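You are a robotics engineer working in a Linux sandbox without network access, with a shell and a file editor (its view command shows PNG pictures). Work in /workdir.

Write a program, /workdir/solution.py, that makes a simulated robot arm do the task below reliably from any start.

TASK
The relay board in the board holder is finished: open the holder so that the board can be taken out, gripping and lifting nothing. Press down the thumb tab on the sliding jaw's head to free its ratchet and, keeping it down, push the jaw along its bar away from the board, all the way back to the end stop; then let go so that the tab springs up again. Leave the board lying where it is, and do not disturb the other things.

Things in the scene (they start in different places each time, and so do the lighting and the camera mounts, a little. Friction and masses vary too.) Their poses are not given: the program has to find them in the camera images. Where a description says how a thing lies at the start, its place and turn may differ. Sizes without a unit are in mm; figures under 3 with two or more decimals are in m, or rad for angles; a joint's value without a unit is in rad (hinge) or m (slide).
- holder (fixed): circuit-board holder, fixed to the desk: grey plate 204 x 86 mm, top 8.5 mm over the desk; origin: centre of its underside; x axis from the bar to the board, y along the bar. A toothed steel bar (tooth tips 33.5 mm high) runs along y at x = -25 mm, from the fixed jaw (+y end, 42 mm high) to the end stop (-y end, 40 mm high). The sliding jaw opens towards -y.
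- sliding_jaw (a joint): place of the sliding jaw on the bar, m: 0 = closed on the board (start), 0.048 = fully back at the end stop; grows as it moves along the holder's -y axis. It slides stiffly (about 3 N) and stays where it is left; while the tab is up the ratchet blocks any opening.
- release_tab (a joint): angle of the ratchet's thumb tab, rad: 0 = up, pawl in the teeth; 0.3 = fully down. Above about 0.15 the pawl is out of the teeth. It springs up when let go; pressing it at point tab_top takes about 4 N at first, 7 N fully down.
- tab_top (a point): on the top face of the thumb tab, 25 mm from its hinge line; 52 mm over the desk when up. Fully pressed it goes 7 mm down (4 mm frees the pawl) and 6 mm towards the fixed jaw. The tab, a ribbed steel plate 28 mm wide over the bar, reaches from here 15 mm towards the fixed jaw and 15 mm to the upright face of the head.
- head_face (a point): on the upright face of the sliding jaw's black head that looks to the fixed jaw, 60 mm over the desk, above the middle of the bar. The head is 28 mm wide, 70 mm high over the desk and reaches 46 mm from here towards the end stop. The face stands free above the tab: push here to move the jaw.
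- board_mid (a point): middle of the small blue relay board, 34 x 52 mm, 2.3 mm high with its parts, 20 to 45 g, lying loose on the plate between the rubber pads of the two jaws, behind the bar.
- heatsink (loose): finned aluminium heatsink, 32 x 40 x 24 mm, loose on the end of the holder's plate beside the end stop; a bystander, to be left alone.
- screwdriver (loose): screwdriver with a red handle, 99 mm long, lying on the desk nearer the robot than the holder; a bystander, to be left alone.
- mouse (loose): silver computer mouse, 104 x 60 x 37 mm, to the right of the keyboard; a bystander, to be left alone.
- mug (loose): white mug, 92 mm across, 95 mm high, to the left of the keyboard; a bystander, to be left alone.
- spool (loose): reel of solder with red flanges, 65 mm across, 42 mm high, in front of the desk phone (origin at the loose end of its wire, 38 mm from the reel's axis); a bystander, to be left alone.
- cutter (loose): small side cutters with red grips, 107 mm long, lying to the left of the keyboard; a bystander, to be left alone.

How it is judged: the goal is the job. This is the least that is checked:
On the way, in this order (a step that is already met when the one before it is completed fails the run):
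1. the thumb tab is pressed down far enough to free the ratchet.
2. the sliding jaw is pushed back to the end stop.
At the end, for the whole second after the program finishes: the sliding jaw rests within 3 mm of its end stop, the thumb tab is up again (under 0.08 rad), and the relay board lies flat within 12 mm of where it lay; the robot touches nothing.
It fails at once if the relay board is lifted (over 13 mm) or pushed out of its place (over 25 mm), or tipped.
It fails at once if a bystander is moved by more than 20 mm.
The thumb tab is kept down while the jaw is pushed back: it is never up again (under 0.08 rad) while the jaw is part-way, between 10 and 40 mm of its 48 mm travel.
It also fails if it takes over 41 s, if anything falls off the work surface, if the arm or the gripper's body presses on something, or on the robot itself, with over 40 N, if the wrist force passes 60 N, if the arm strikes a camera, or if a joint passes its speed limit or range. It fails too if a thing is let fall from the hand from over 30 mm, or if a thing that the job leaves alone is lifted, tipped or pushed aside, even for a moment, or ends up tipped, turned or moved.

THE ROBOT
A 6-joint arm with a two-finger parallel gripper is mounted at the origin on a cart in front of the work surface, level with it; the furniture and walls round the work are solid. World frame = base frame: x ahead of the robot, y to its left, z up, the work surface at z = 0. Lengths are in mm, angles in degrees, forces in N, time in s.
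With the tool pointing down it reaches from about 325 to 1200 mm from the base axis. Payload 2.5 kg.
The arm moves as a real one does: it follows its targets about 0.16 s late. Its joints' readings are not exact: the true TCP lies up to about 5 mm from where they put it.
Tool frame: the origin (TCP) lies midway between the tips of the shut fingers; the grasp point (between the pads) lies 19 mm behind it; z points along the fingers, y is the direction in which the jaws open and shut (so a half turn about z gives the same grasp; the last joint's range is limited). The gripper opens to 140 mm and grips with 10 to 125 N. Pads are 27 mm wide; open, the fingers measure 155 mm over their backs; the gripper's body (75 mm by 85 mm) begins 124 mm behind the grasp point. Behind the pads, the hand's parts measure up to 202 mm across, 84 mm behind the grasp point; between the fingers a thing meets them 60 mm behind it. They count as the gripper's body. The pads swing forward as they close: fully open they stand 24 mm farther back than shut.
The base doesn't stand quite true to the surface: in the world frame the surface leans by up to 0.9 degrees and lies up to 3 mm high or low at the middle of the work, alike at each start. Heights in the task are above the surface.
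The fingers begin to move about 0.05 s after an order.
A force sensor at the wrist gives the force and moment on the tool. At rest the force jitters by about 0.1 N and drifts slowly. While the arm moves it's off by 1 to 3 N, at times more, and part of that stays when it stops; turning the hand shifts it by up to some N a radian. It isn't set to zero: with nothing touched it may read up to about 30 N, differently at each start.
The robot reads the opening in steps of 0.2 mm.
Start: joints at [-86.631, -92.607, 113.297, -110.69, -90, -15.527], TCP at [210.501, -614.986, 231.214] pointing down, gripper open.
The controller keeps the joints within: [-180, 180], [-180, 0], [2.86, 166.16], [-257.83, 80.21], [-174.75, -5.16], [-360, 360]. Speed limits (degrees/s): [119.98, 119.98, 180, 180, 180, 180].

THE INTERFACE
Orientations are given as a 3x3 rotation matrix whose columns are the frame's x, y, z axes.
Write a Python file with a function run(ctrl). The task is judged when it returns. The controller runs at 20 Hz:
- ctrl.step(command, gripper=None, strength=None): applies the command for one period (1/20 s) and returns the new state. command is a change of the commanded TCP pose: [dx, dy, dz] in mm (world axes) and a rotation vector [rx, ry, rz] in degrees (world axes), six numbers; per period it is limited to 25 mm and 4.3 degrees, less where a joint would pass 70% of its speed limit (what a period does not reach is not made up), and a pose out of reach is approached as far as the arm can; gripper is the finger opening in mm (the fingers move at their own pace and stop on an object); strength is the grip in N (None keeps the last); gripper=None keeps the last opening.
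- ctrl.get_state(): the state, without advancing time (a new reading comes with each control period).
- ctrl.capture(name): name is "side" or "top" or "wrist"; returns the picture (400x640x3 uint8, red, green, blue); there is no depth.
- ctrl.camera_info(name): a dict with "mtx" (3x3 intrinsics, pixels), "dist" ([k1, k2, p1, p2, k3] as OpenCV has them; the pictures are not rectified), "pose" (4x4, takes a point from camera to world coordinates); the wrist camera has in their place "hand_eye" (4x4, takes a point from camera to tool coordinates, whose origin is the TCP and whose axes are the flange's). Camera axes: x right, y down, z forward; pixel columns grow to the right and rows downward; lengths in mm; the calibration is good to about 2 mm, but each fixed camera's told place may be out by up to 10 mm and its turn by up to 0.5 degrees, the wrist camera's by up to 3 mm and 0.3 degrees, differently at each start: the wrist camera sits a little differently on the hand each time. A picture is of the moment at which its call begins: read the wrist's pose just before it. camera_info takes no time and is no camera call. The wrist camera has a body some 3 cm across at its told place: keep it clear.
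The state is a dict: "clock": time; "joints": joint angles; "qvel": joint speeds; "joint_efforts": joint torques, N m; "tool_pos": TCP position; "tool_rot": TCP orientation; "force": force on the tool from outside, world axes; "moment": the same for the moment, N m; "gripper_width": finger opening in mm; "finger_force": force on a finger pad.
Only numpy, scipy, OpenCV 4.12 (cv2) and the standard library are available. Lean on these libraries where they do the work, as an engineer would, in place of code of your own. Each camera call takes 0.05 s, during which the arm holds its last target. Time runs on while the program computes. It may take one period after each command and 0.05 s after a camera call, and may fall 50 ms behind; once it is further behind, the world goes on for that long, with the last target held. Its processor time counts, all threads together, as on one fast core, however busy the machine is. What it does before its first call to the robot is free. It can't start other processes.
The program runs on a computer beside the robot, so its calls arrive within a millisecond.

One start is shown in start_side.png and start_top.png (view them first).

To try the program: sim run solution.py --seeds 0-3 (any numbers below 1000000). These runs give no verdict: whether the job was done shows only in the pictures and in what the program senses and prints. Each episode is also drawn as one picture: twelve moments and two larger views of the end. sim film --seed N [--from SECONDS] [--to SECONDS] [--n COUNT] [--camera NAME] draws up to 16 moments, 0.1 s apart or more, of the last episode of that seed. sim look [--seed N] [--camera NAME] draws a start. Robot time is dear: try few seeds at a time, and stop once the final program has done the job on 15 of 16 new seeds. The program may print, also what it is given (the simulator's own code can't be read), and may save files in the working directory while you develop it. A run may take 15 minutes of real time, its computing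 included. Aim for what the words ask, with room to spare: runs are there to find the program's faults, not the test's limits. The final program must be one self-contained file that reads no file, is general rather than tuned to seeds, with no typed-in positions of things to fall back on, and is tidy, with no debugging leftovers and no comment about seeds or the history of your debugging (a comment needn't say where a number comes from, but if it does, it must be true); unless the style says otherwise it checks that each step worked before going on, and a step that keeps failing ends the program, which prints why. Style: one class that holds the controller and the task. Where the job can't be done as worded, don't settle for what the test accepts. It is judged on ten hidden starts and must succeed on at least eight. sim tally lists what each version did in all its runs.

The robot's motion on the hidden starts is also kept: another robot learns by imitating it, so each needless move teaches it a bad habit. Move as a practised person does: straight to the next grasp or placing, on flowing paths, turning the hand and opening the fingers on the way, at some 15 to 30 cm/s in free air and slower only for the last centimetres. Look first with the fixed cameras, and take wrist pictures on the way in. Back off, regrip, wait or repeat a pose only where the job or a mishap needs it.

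View /workdir/start_side.png

View /workdir/start_top.png

```bash
cd /workdir; ls -la; sim --help; which sim; nproc; python3 -c "import cv2,scipy;print(cv2.__version__,scipy.__version__)"
```

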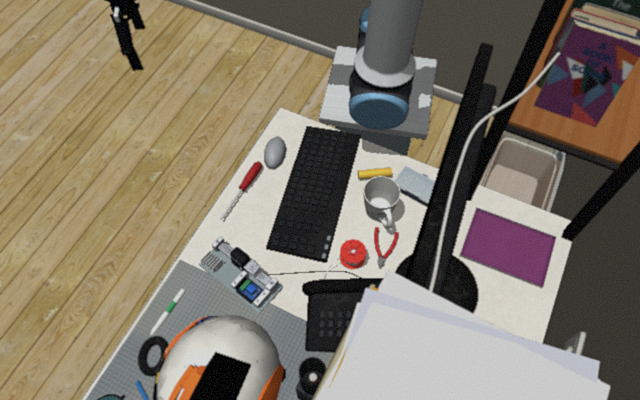

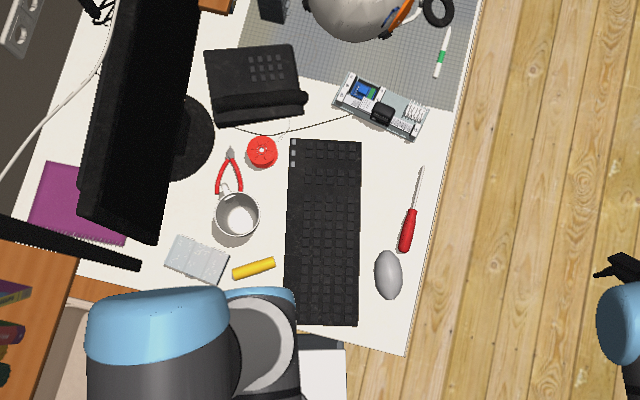

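```text
total 872
drwxr-xr-x  3 agent agent   4096 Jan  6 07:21 .
drwxr-xr-x 23 root  root    4096 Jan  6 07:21 ..
drwxr-xr-x  2 agent agent   4096 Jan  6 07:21 pics
-rw-r--r--  1 agent agent 468600 Jan  1  1970 start_side.png
-rw-r--r--  1 agent agent 407126 Jan  1  1970 start_top.png
usage: sim [-h] {run,look,film,tally} ...

positional arguments:
  {run,look,film,tally}

options:
  -h, --help            show this help message and exit
/bin/sim
4
4.12.0 1.16.1
```

```bash
cd /workdir; for c in run look film tally; do sim $c --help; done; ls pics
cat > probe0.py <<'E'
import numpy as np, cv2, pickle, time,os
def run(ctrl):
    s=ctrl.get_state(); print(s)
    d={'state':s}
    for n in ('side','top','wrist'):
        d[n]=ctrl.capture(n); d[n+'_info']=ctrl.camera_info(n); print(n,d[n+'_info'])
    os.makedirs('data',exist_ok=True)
    pickle.dump(d,open('data/start_%d.pkl'%int(time.time()*1000),'wb'))
E
sim run probe0.py --seeds 0-1; ls data pics
```

```text
usage: sim run [-h] [--seeds SEEDS] [--film] program

positional arguments:
  program

options:
  -h, --help     show this help message and exit
  --seeds SEEDS
  --film
usage: sim look [-h] [--seed SEED] [--camera CAMERA]

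options:
  -h, --help       show this help message and exit
  --seed SEED
  --camera CAMERA
usage: sim film [-h] [--seed SEED] [--from START] [--to STOP] [--n N]
                [--camera CAMERA]

options:
  -h, --help       show this help message and exit
  --seed SEED
  --from START
  --to STOP
  --n N
  --camera CAMERA
usage: sim tally [-h] [program]

positional arguments:
  program

options:
  -h, --help  show this help message and exit
seed 0: ran (1.45 s)
  peaks (forces smoothed over 0.04 s; joint_speed as a share of its limit): {'wrist_N': 0.05, 'joint_speed': 0.0}
  printed:
    {'clock': 0.0, 'joints': array([ -86.63166066,  -92.60739918,  113.29750108, -110.68954398,
            -90.00022855,  -15.52831576]), 'qvel': array([ 0.06443057, -0.02785056, -0.05417803, -0.06742343, -0.07739014,
            0.00110141]), 'joint_efforts': array([ 4.04917952e-02, -4.04251030e+01, -4.45303216e+01, -4.30124891e+00,
           -2.63160574e-02,  2.38158504e-02]), 'tool_pos': array([ 210.49509204, -614.97811869,  231.20633665]), 'tool_rot': array([[ 3.23862186e-01, -9.46104267e-01, -4.55416768e-06],
           [-9.46104267e-01, -3.23862186e-01,  9.48627612e-06],
           [-1.04499290e-05,  1.23647136e-06, -1.00000000e+00]]), 'force': array([  4.44611577,   8.41151936, -14.0807519 ]), 'moment': array([ 0.27818269, -0.0176048 ,  0.07785118]), 'finger_force': 0.0, 'gripper_width': 140.08}
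    side {'mtx': array([[535.331989  ,   0.        , 317.44150375],
           [  0.        , 535.331989  , 204.46145594],
           [  0.        ,   0.        ,   1.        ]]), 'dist': array([-0.01756389,  0.        ,  0.        ,  0.        ,  0.        ]), 'pose': array([[-2.26933411e-01,  8.44091989e-01, -4.85808543e-01,
             1.10014801e+03],
           [ 9.73869733e-01,  1.92124389e-01, -1.21103104e-01,
             3.66938265e+01],
           [-8.88649069e-03, -5.00596577e-01, -8.65635083e-01,
             1.20537208e+03],
           [ 0.00000000e+00,  0.00000000e+00,  0.00000000e+00,
             1.00000000e+00]])}
    top {'mtx': array([[631.08209777,   0.        , 322.32197713],
           [  0.        , 631.08209777, 194.4231873 ],
           [  0.        ,   0.        ,   1.        ]]), 'dist': array([0.07703418, 0.        , 0.        , 0.        , 0.        ]), 'pose': array([[-7.43458669e-03, -9.78587394e-01,  2.05697448e-01,
             2.18898009e+02],
           [-9.99958941e-01,  6.20972171e-03, -6.59962513e-03,
            -8.56383022e+01],
           [ 5.18098605e-03, -2.05738067e-01, -9.78593381e-01,
             1.35572306e+03],
           [ 0.00000000e+00,  0.00000000e+00,  0.00000000e+00,
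             1.00000000e+00]])}
    wrist {'mtx': array([[304.20769995,   0.        , 315.28783879],
           [  0.        , 304.20769995, 194.2878137 ],
           [  0.        ,   0.        ,   1.        ]]), 'dist': array([0.00845657, 0.        , 0.        , 0.        , 0.        ]), 'hand_eye': array([[ 8.59056625e-04, -9.68192244e-01, -2.50205998e-01,
             8.39249425e+01],
           [ 9.99999394e-01,  6.59517950e-04,  8.81337550e-04,
            -2.88333986e+00],
           [-6.88288834e-04, -2.50206603e-01,  9.68192224e-01,
            -2.23184372e+02],
           [ 0.00000000e+00,  0.00000000e+00,  0.00000000e+00,
             1.00000000e+00]])}
seed 1: ran (1.45 s)
  peaks (forces smoothed over 0.04 s; joint_speed as a share of its limit): {'wrist_N': 0.05, 'joint_speed': 0.0}
  printed:
    {'clock': 0.0, 'joints': array([ -86.63112929,  -92.6069122 ,  113.29676003, -110.69007291,
            -90.00007844,  -15.52691025]), 'qvel': array([-0.00011687,  0.01765088, -0.04041117, -0.03246054,  0.10222525,
            0.08254546]), 'joint_efforts': array([ 5.33518432e-02, -4.05028676e+01, -4.45009705e+01, -4.29244198e+00,
            3.92158849e-02,  5.53194507e-02]), 'tool_pos': array([ 210.50238594, -614.98711665,  231.21058225]), 'tool_rot': array([[ 3.23847751e-01, -9.46109208e-01, -1.13586773e-06],
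           [-9.46109208e-01, -3.23847751e-01, -4.00203489e-06],
           [ 3.41851385e-06,  2.37070492e-06, -1.00000000e+00]]), 'force': array([ 1.21561711, -8.11442654, -3.63348844]), 'moment': array([ 0.02331329, -0.00064902,  0.01691907]), 'finger_force': 0.0, 'gripper_width': 140.08}
    side {'mtx': array([[535.331989  ,   0.        , 317.44150375],
           [  0.        , 535.331989  , 204.46145594],
           [  0.        ,   0.        ,   1.        ]]), 'dist': array([-0.01756389,  0.        ,  0.        ,  0.        ,  0.        ]), 'pose': array([[-2.36607306e-01,  8.43699537e-01, -4.81858977e-01,
             1.11773368e+03],
           [ 9.71537119e-01,  1.99567005e-01, -1.27626948e-01,
             4.13772193e+01],
           [-1.15156439e-02, -4.98341350e-01, -8.66904429e-01,
             1.22911484e+03],
           [ 0.00000000e+00,  0.00000000e+00,  0.00000000e+00,
             1.00000000e+00]])}
    top {'mtx': array([[631.08209777,   0.        , 322.32197713],
           [  0.        , 631.08209777, 194.4231873 ],
           [  0.        ,   0.        ,   1.        ]]), 'dist': array([0.07703418, 0.        , 0.        , 0.        , 0.        ]), 'pose': array([[-1.88860957e-02, -9.83112724e-01,  1.82023867e-01,
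             2.13762051e+02],
           [-9.99808339e-01,  1.76310961e-02, -8.51053818e-03,
            -9.48536721e+01],
           [ 5.15753807e-03, -1.82149711e-01, -9.83257282e-01,
             1.34808154e+03],
           [ 0.00000000e+00,  0.00000000e+00,  0.00000000e+00,
             1.00000000e+00]])}
    wrist {'mtx': array([[304.20769995,   0.        , 315.28783879],
           [  0.        , 304.20769995, 194.2878137 ],
           [  0.        ,   0.        ,   1.        ]]), 'dist': array([0.00845657, 0.        , 0.        , 0.        , 0.        ]), 'hand_eye': array([[ 8.59056625e-04, -9.68192244e-01, -2.50205998e-01,
             8.39251671e+01],
           [ 9.99999394e-01,  6.59517950e-04,  8.81337550e-04,
            -2.88538900e+00],
           [-6.88288834e-04, -2.50206603e-01,  9.68192224e-01,
            -2.23188750e+02],
           [ 0.00000000e+00,  0.00000000e+00,  0.00000000e+00,
             1.00000000e+00]])}
2 run
data:
start_1799220124728.pkl
start_1799220124822.pkl

pics:
```

```bash
cd /workdir; for s in 2 3; do sim look --seed $s; done; sim look --seed 0 --camera top; ls -la pics; sim run probe0.py --seeds 2-9 >/dev/null; ls data
cat > v.py <<'E'
import pickle,glob,cv2,numpy as np
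rows=[]
T=[];S=[]
for f in sorted(glob.glob('data/start_*')):
    d=pickle.load(open(f,'rb'))
    T.append(cv2.resize(d['top'][20:190,280:480],None,fx=2,fy=2,interpolation=cv2.INTER_CUBIC))
    S.append(cv2.resize(d['side'][190:360,140:340],None,fx=2,fy=2,interpolation=cv2.INTER_CUBIC))
for n,L in (('T',T),('S',S)):
    cv2.imwrite(n+'.png',np.vstack([np.hstack(L[:5]),np.hstack(L[5:10])])[...,::-1])
d=pickle.load(open(sorted(glob.glob('data/start_*'))[0],'rb'))
cv2.imwrite('z.png',np.hstack([cv2.resize(d['top'][50:170,320:450],None,fx=7,fy=7,interpolation=cv2.INTER_CUBIC),cv2.resize(d['side'][215:335,180:310],None,fx=7,fy=7,interpolation=cv2.INTER_CUBIC)])[...,::-1])
cv2.imwrite('w.png',d['wrist'][...,::-1])
E
python3 v.py
```

View /workdir/T.png

View /workdir/z.png

View /workdir/w.png

```text
picture: /workdir/pics/look_1.png
picture: /workdir/pics/look_2.png
picture: /workdir/pics/look_3.png
total 1316
drwxr-xr-x 2 agent agent   4096 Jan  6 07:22 .
drwxr-xr-x 4 agent agent   4096 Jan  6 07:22 ..
-rw-r--r-- 1 agent agent 462453 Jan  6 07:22 look_1.png
-rw-r--r-- 1 agent agent 467877 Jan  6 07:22 look_2.png
-rw-r--r-- 1 agent agent 403247 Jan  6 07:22 look_3.png
start_1799220124728.pkl
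start_1799220124822.pkl
start_1799220151623.pkl
start_1799220151711.pkl
start_1799220154185.pkl
start_1799220154763.pkl
start_1799220157916.pkl
start_1799220158397.pkl
start_1799220159985.pkl
start_1799220160751.pkl
```

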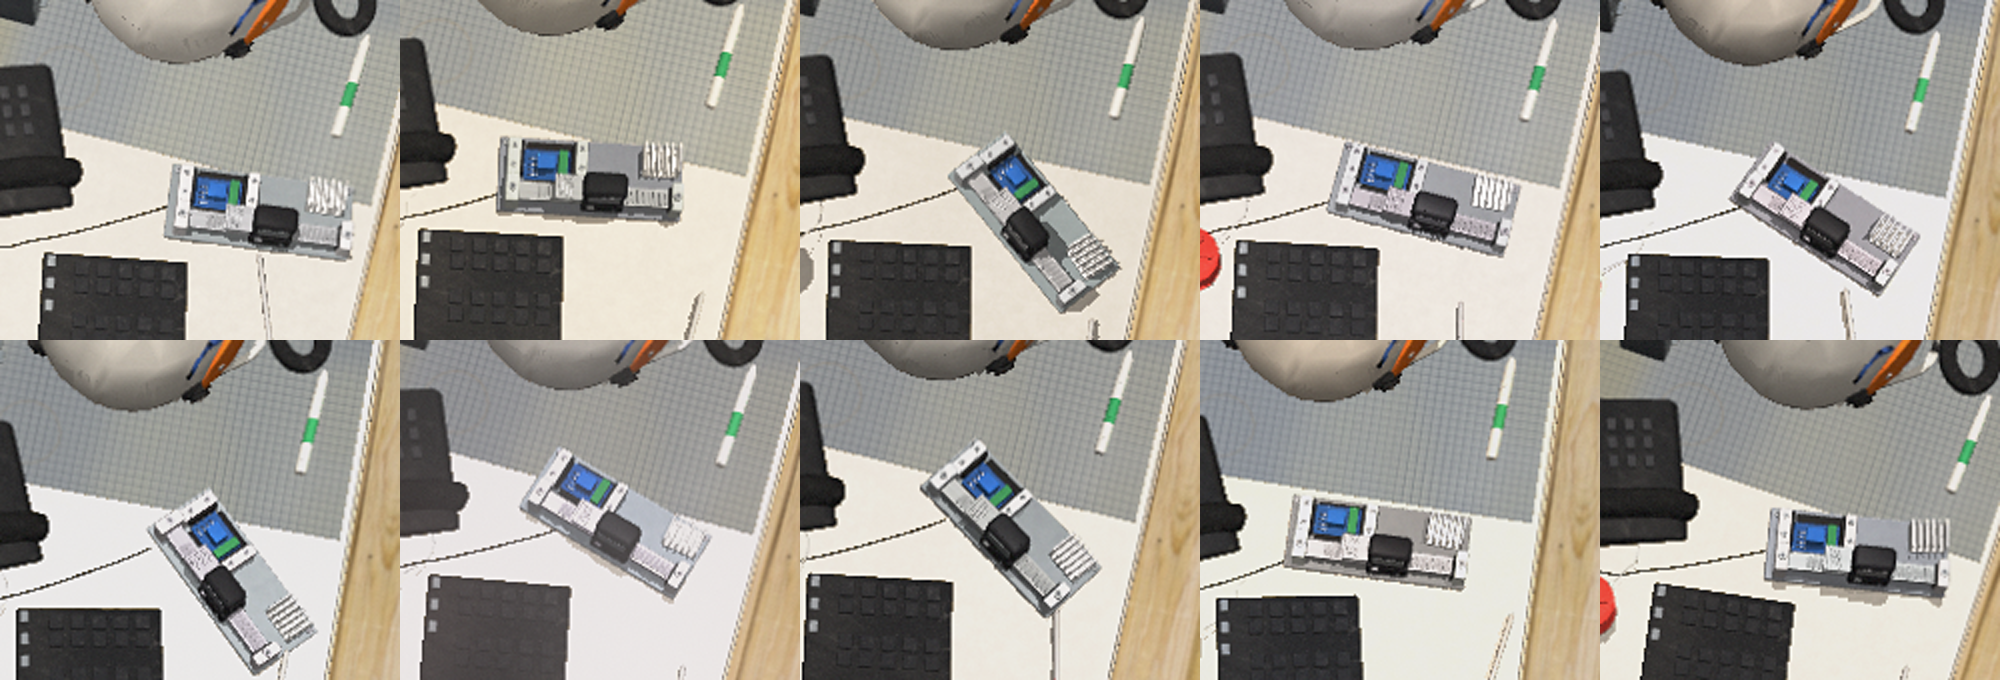

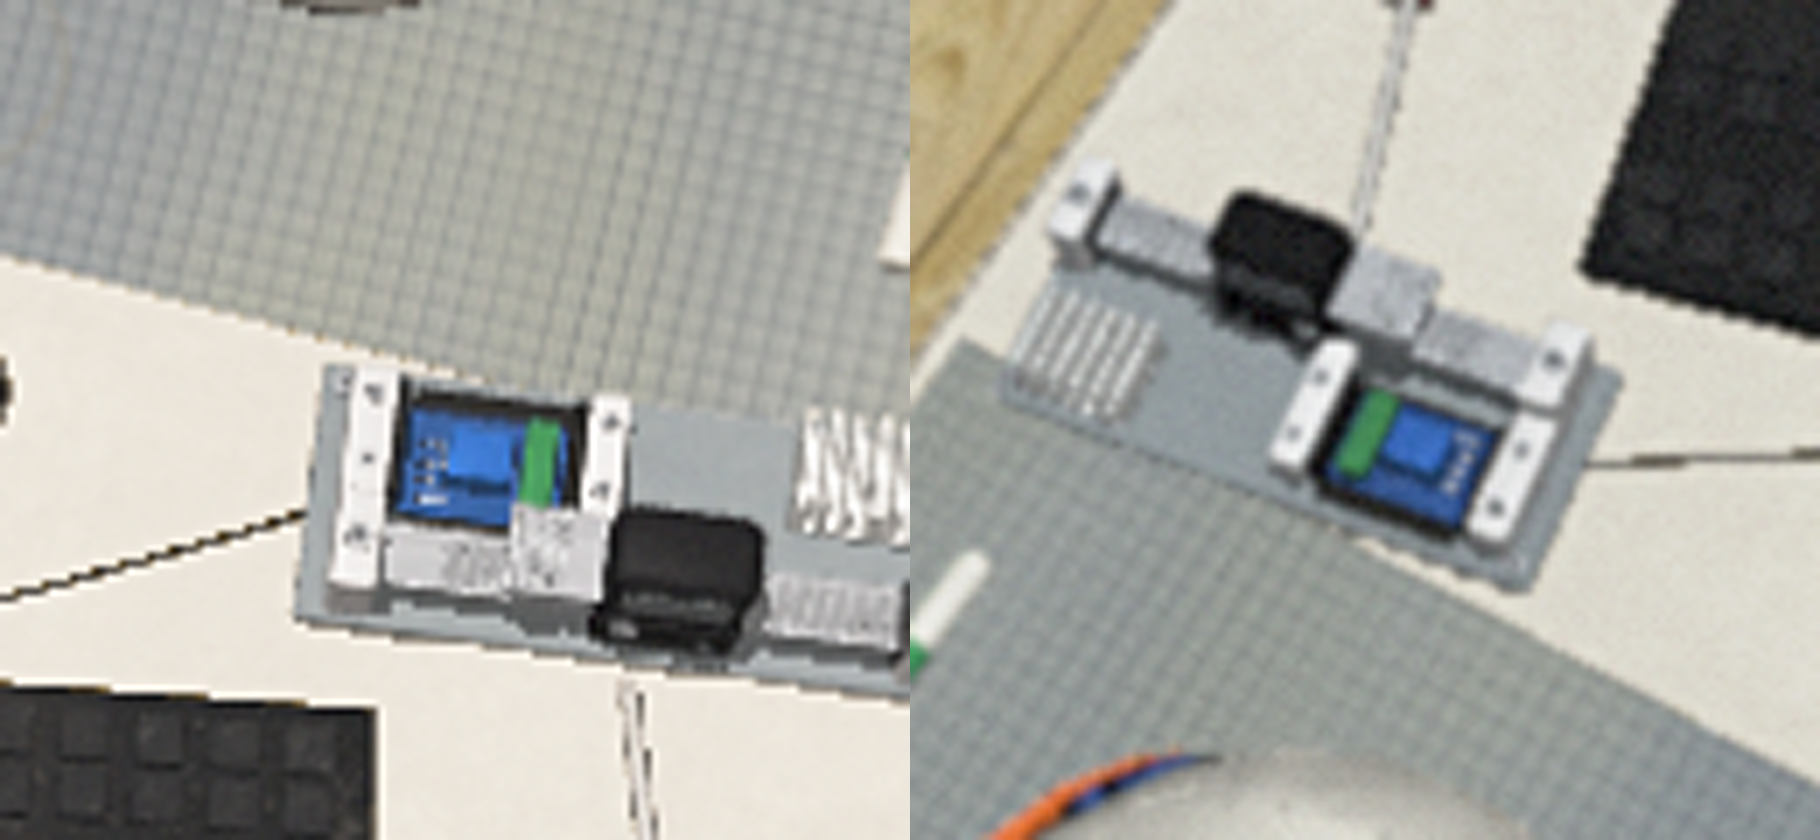

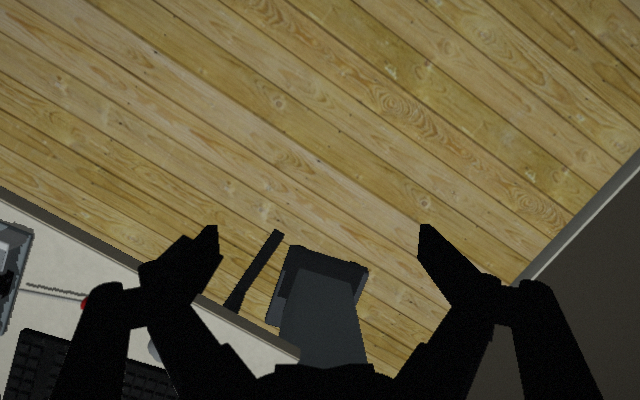

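```bash
cd /workdir; cat > common.py <<'E'
import numpy as np, cv2
def backproj(uv,info,pose,z):
    n=cv2.undistortPoints(np.array(uv,float).reshape(-1,1,2),info['mtx'],info['dist']).reshape(-1,2)
    d=np.c_[n,np.ones(len(n))]@pose[:3,:3].T
    return pose[:3,3]+d*((z-pose[2,3])/d[:,2])[:,None]
def proj(P,info,pose):
    c=(np.asarray(P,float).reshape(-1,3)-pose[:3,3])@pose[:3,:3]
    n=c[:,:2]/c[:,2:]; n=n*(1+info['dist'][0]*(n**2).sum(1))[:,None]
    return n*info['mtx'][0,0]+info['mtx'][:2,2]
def crude(img,info):
    hsv=cv2.cvtColor(img,cv2.COLOR_RGB2HSV)
    m=cv2.inRange(hsv,(100,150,70),(118,255,255)); m=cv2.morphologyEx(m,cv2.MORPH_CLOSE,np.ones((3,3)))
    n,l,st,c=cv2.connectedComponentsWithStats(m)
    g=cv2.inRange(hsv,(55,110,60),(85,255,255))
    best=max(range(1,n),key=lambda i:(cv2.dilate((l==i).astype('u1'),np.ones((5,5)))*(g>0)).sum())
    b=backproj(c[best],info,info['pose'],20)[0]
    k=cv2.erode((img.max(2)<75).astype('u1'),np.ones((7,7)))
    n,l,st,c=cv2.connectedComponentsWithStats(k)
    H=backproj(c[1:],info,info['pose'],60); i=np.argmin(np.linalg.norm(H[:,:2]-b[:2],axis=1))
    return b,H[i]
E
cat > v.py <<'E'
import pickle,glob
from common import *
for f in sorted(glob.glob('data/start_*')):
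    d=pickle.load(open(f,'rb'))
    for n in('top','side'):
        b,h=crude(d[n],d[n+'_info']); v=b-h
        print(n,b.round(),h.round(),np.hypot(*v[:2]).round(1),np.degrees(np.arctan2(v[1],v[0])).round(1),end=' | ')
    print()
E
python3 v.py
```

```text
top [ 676. -236.   20.] [ 633. -299.   60.] 76.2 55.7 | side [ 673. -233.   20.] [ 630. -291.   60.] 72.3 53.8 | 
top [ 665. -171.   20.] [ 626. -235.   60.] 75.1 58.5 | side [ 679. -191.   20.] [ 634. -253.   60.] 76.5 53.9 | 
top [ 683. -253.   20.] [ 605. -266.   60.] 79.4 9.7 | side [ 688. -248.   20.] [ 614. -256.   60.] 74.1 6.5 | 
top [ 675. -248.   20.] [ 573. -199.   60.] 113.1 -25.9 | side [ 687. -217.   20.] [ 633. -266.   60.] 73.0 42.3 | 
top [ 661. -261.   20.] [ 614. -267.   60.] 46.7 8.0 | side [ 681. -241.   20.] [ 617. -270.   60.] 71.0 24.5 | 
top [ 664. -268.   20.] [ 585. -271.   60.] 78.7 2.8 | side [ 670. -278.   20.] [ 598. -275.   60.] 71.6 -2.2 | 
top [ 718. -225.   20.] [ 865. -365.   60.] 202.5 136.3 | side [ 721. -213.   20.] [ 651. -245.   60.] 77.0 24.3 | 
top [ 709. -241.   20.] [ 631. -263.   60.] 81.3 15.9 | side [ 702. -246.   20.] [ 631. -260.   60.] 72.9 11.1 | 
top [ 678. -223.   20.] [ 628. -254.   60.] 59.5 32.2 | side [ 675. -203.   20.] [730. -37.  60.] 175.3 -108.4 | 
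top [ 685. -247.   20.] [ 647. -283.   60.] 52.9 43.3 | side [ 670. -217.   20.] [ 607. -161.   60.] 84.0 -41.6 |
```

```bash
cd /workdir; cat common.py > probe1.py; cat >> probe1.py <<'E'
import pickle,time
from scipy.spatial.transform import Rotation as Ro
def Rz(a): return Ro.from_euler('z',a,degrees=True).as_matrix()
def run(ctrl):
    s=ctrl.get_state(); P=s['tool_pos'].copy(); R=s['tool_rot'].copy(); log={'pics':[]}
    for n in('top','side'): log[n]=ctrl.capture(n); log[n+'_info']=ctrl.camera_info(n)
    log['wi']=ctrl.camera_info('wrist')
    b,h=crude(log['side'],log['side_info']); v=b-h; yaw=np.degrees(np.arctan2(v[1],v[0]))-59
    print(b,h,yaw)
    def snap():
        s=ctrl.get_state(); log['pics'].append((s,ctrl.capture('wrist')))
    def move(p,r,n,every=0):
        nonlocal P,R
        p0=P.copy(); w=Ro.from_matrix(r@R.T).as_rotvec(degrees=True); u0=0
        for i in range(1,n+1):
            t=i/n; u=t*t*(3-2*t)
            ctrl.step(np.r_[(p-p0)*(u-u0),w*(u-u0)],gripper=0); u0=u
            if every and i%every==0: snap()
        P,R=p,r
    tab=h+Rz(yaw)@[0,38,0]; Rt=Rz(yaw)@np.diag([1,-1,-1])
    move(np.r_[tab[:2],170],Rt,60,10); move(P,R,8); snap()
    move(np.r_[tab[:2],95],Rt,15); move(P,R,8); snap()
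    for d,a in (((-70,0),0),((-70,-70),0),((-70,70),0),((30,0),0),((0,0),-80)):
        move(np.r_[tab[:2],95]+Rz(yaw)@np.r_[d,0],Rz(a)@Rt,25); move(P,R,8); snap()
    log['guess']=(tab,yaw)
    pickle.dump(log,open('data/hover_%d.pkl'%int(time.time()*1000),'wb'))
E
sim run probe1.py --seeds 0
cat > v.py <<'E'
import pickle,glob
from common import *
d=pickle.load(open(sorted(glob.glob('data/hover_*'))[-1],'rb'))
I=[p[1] for p in d['pics']][1:]
cv2.imwrite('w.png',np.vstack([np.hstack(I[i:i+3]) for i in range(0,12,3)])[...,::-1])
E
python3 v.py
```

View /workdir/w.png

```text
seed 0: ran (14.85 s)
  peaks (forces smoothed over 0.04 s; joint_speed as a share of its limit): {'wrist_N': 1.73, 'joint_speed': 0.47}
  printed:
    [ 672.82075296 -232.51877425   20.        ] [ 630.09880028 -291.01494174   60.        ] -5.142062064025978
seed 0 drawn, picture: /workdir/pics/film_11_0.png
1 run
```

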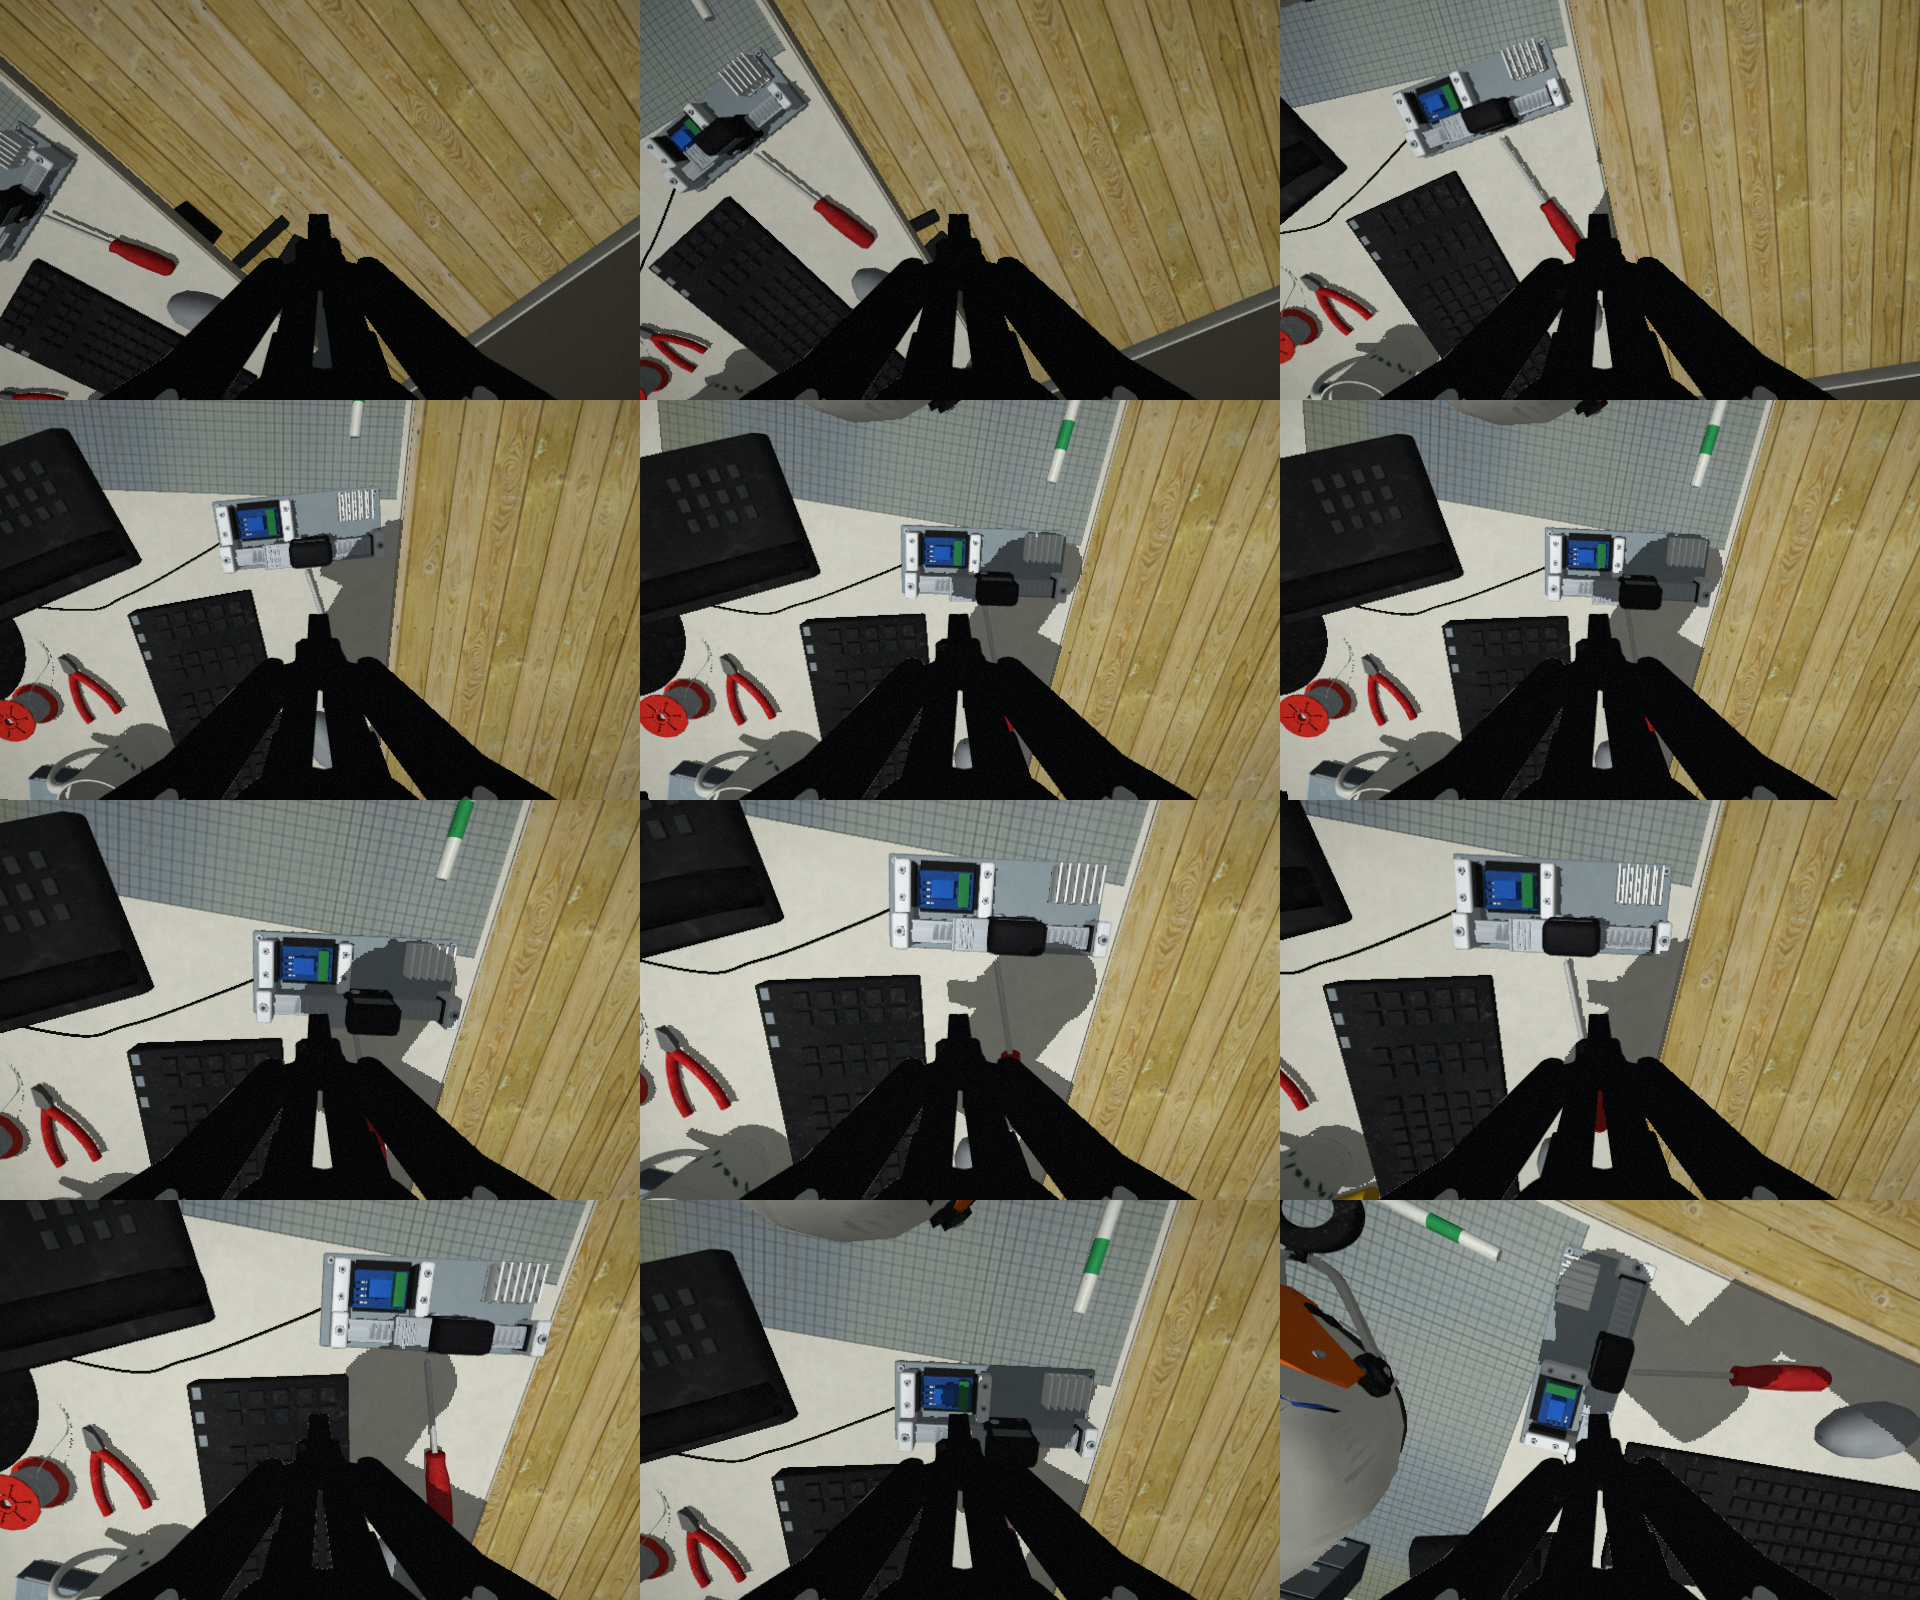

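```bash
cd /workdir; cat > v.py <<'E'
import pickle,glob
from common import *
d=pickle.load(open(sorted(glob.glob('data/hover_*'))[-1],'rb'))
I=[p[1] for p in d['pics']]
f=lambda im,x,y:cv2.resize(im[y:y+130,x:x+250],None,fx=6,fy=6,interpolation=cv2.INTER_CUBIC)
cv2.imwrite('w.png',np.vstack([f(I[9],160,40),f(I[10],310,40)])[...,::-1])
for s,_ in d['pics']: print(s['clock'],s['tool_pos'].round(1),s['force'].round(1),s['gripper_width'],s['finger_force'])
E
python3 v.py
```

View /workdir/w.png

View /workdir/pics/film_11_0.png

```text
0.6 [ 227.4 -600.6  228.8] [  2.8   8.  -14.3] 30.090000000000003 0.0
1.15 [ 294.  -544.   219.2] [  4.6   8.4 -14.1] 0.0 0.0
1.7 [ 391.  -461.3  205.2] [  3.4   8.6 -14.3] 0.0 0.0
2.25 [ 494.8 -372.5  190.1] [  4.2   8.1 -12.5] 0.0 0.0
2.8 [ 582.1 -297.5  177.5] [  4.3   8.1 -16. ] 0.0 0.0
3.35 [ 629.4 -256.7  170.6] [  2.7   7.1 -14.1] 0.0 0.0
3.8 [ 633.5 -253.2  170. ] [  2.5   7.9 -14.4] 0.0 0.0
5.0 [ 633.5 -253.2   95.1] [  2.7   7.8 -14.2] 0.0 0.0
6.7 [ 563.8 -246.9   95. ] [  3.    8.  -14.1] 0.0 0.0
8.4 [ 557.5 -316.6   95. ] [  2.7   7.9 -14. ] 0.0 0.0
10.1 [ 570.1 -177.2   95. ] [  2.7   7.5 -13.9] 0.0 0.0
11.8 [ 663.3 -255.8   95. ] [  2.8   8.  -14.1] 0.0 0.0
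13.5 [ 633.5 -253.2   95. ] [  4.2   8.4 -14.2] 0.0 0.0
```

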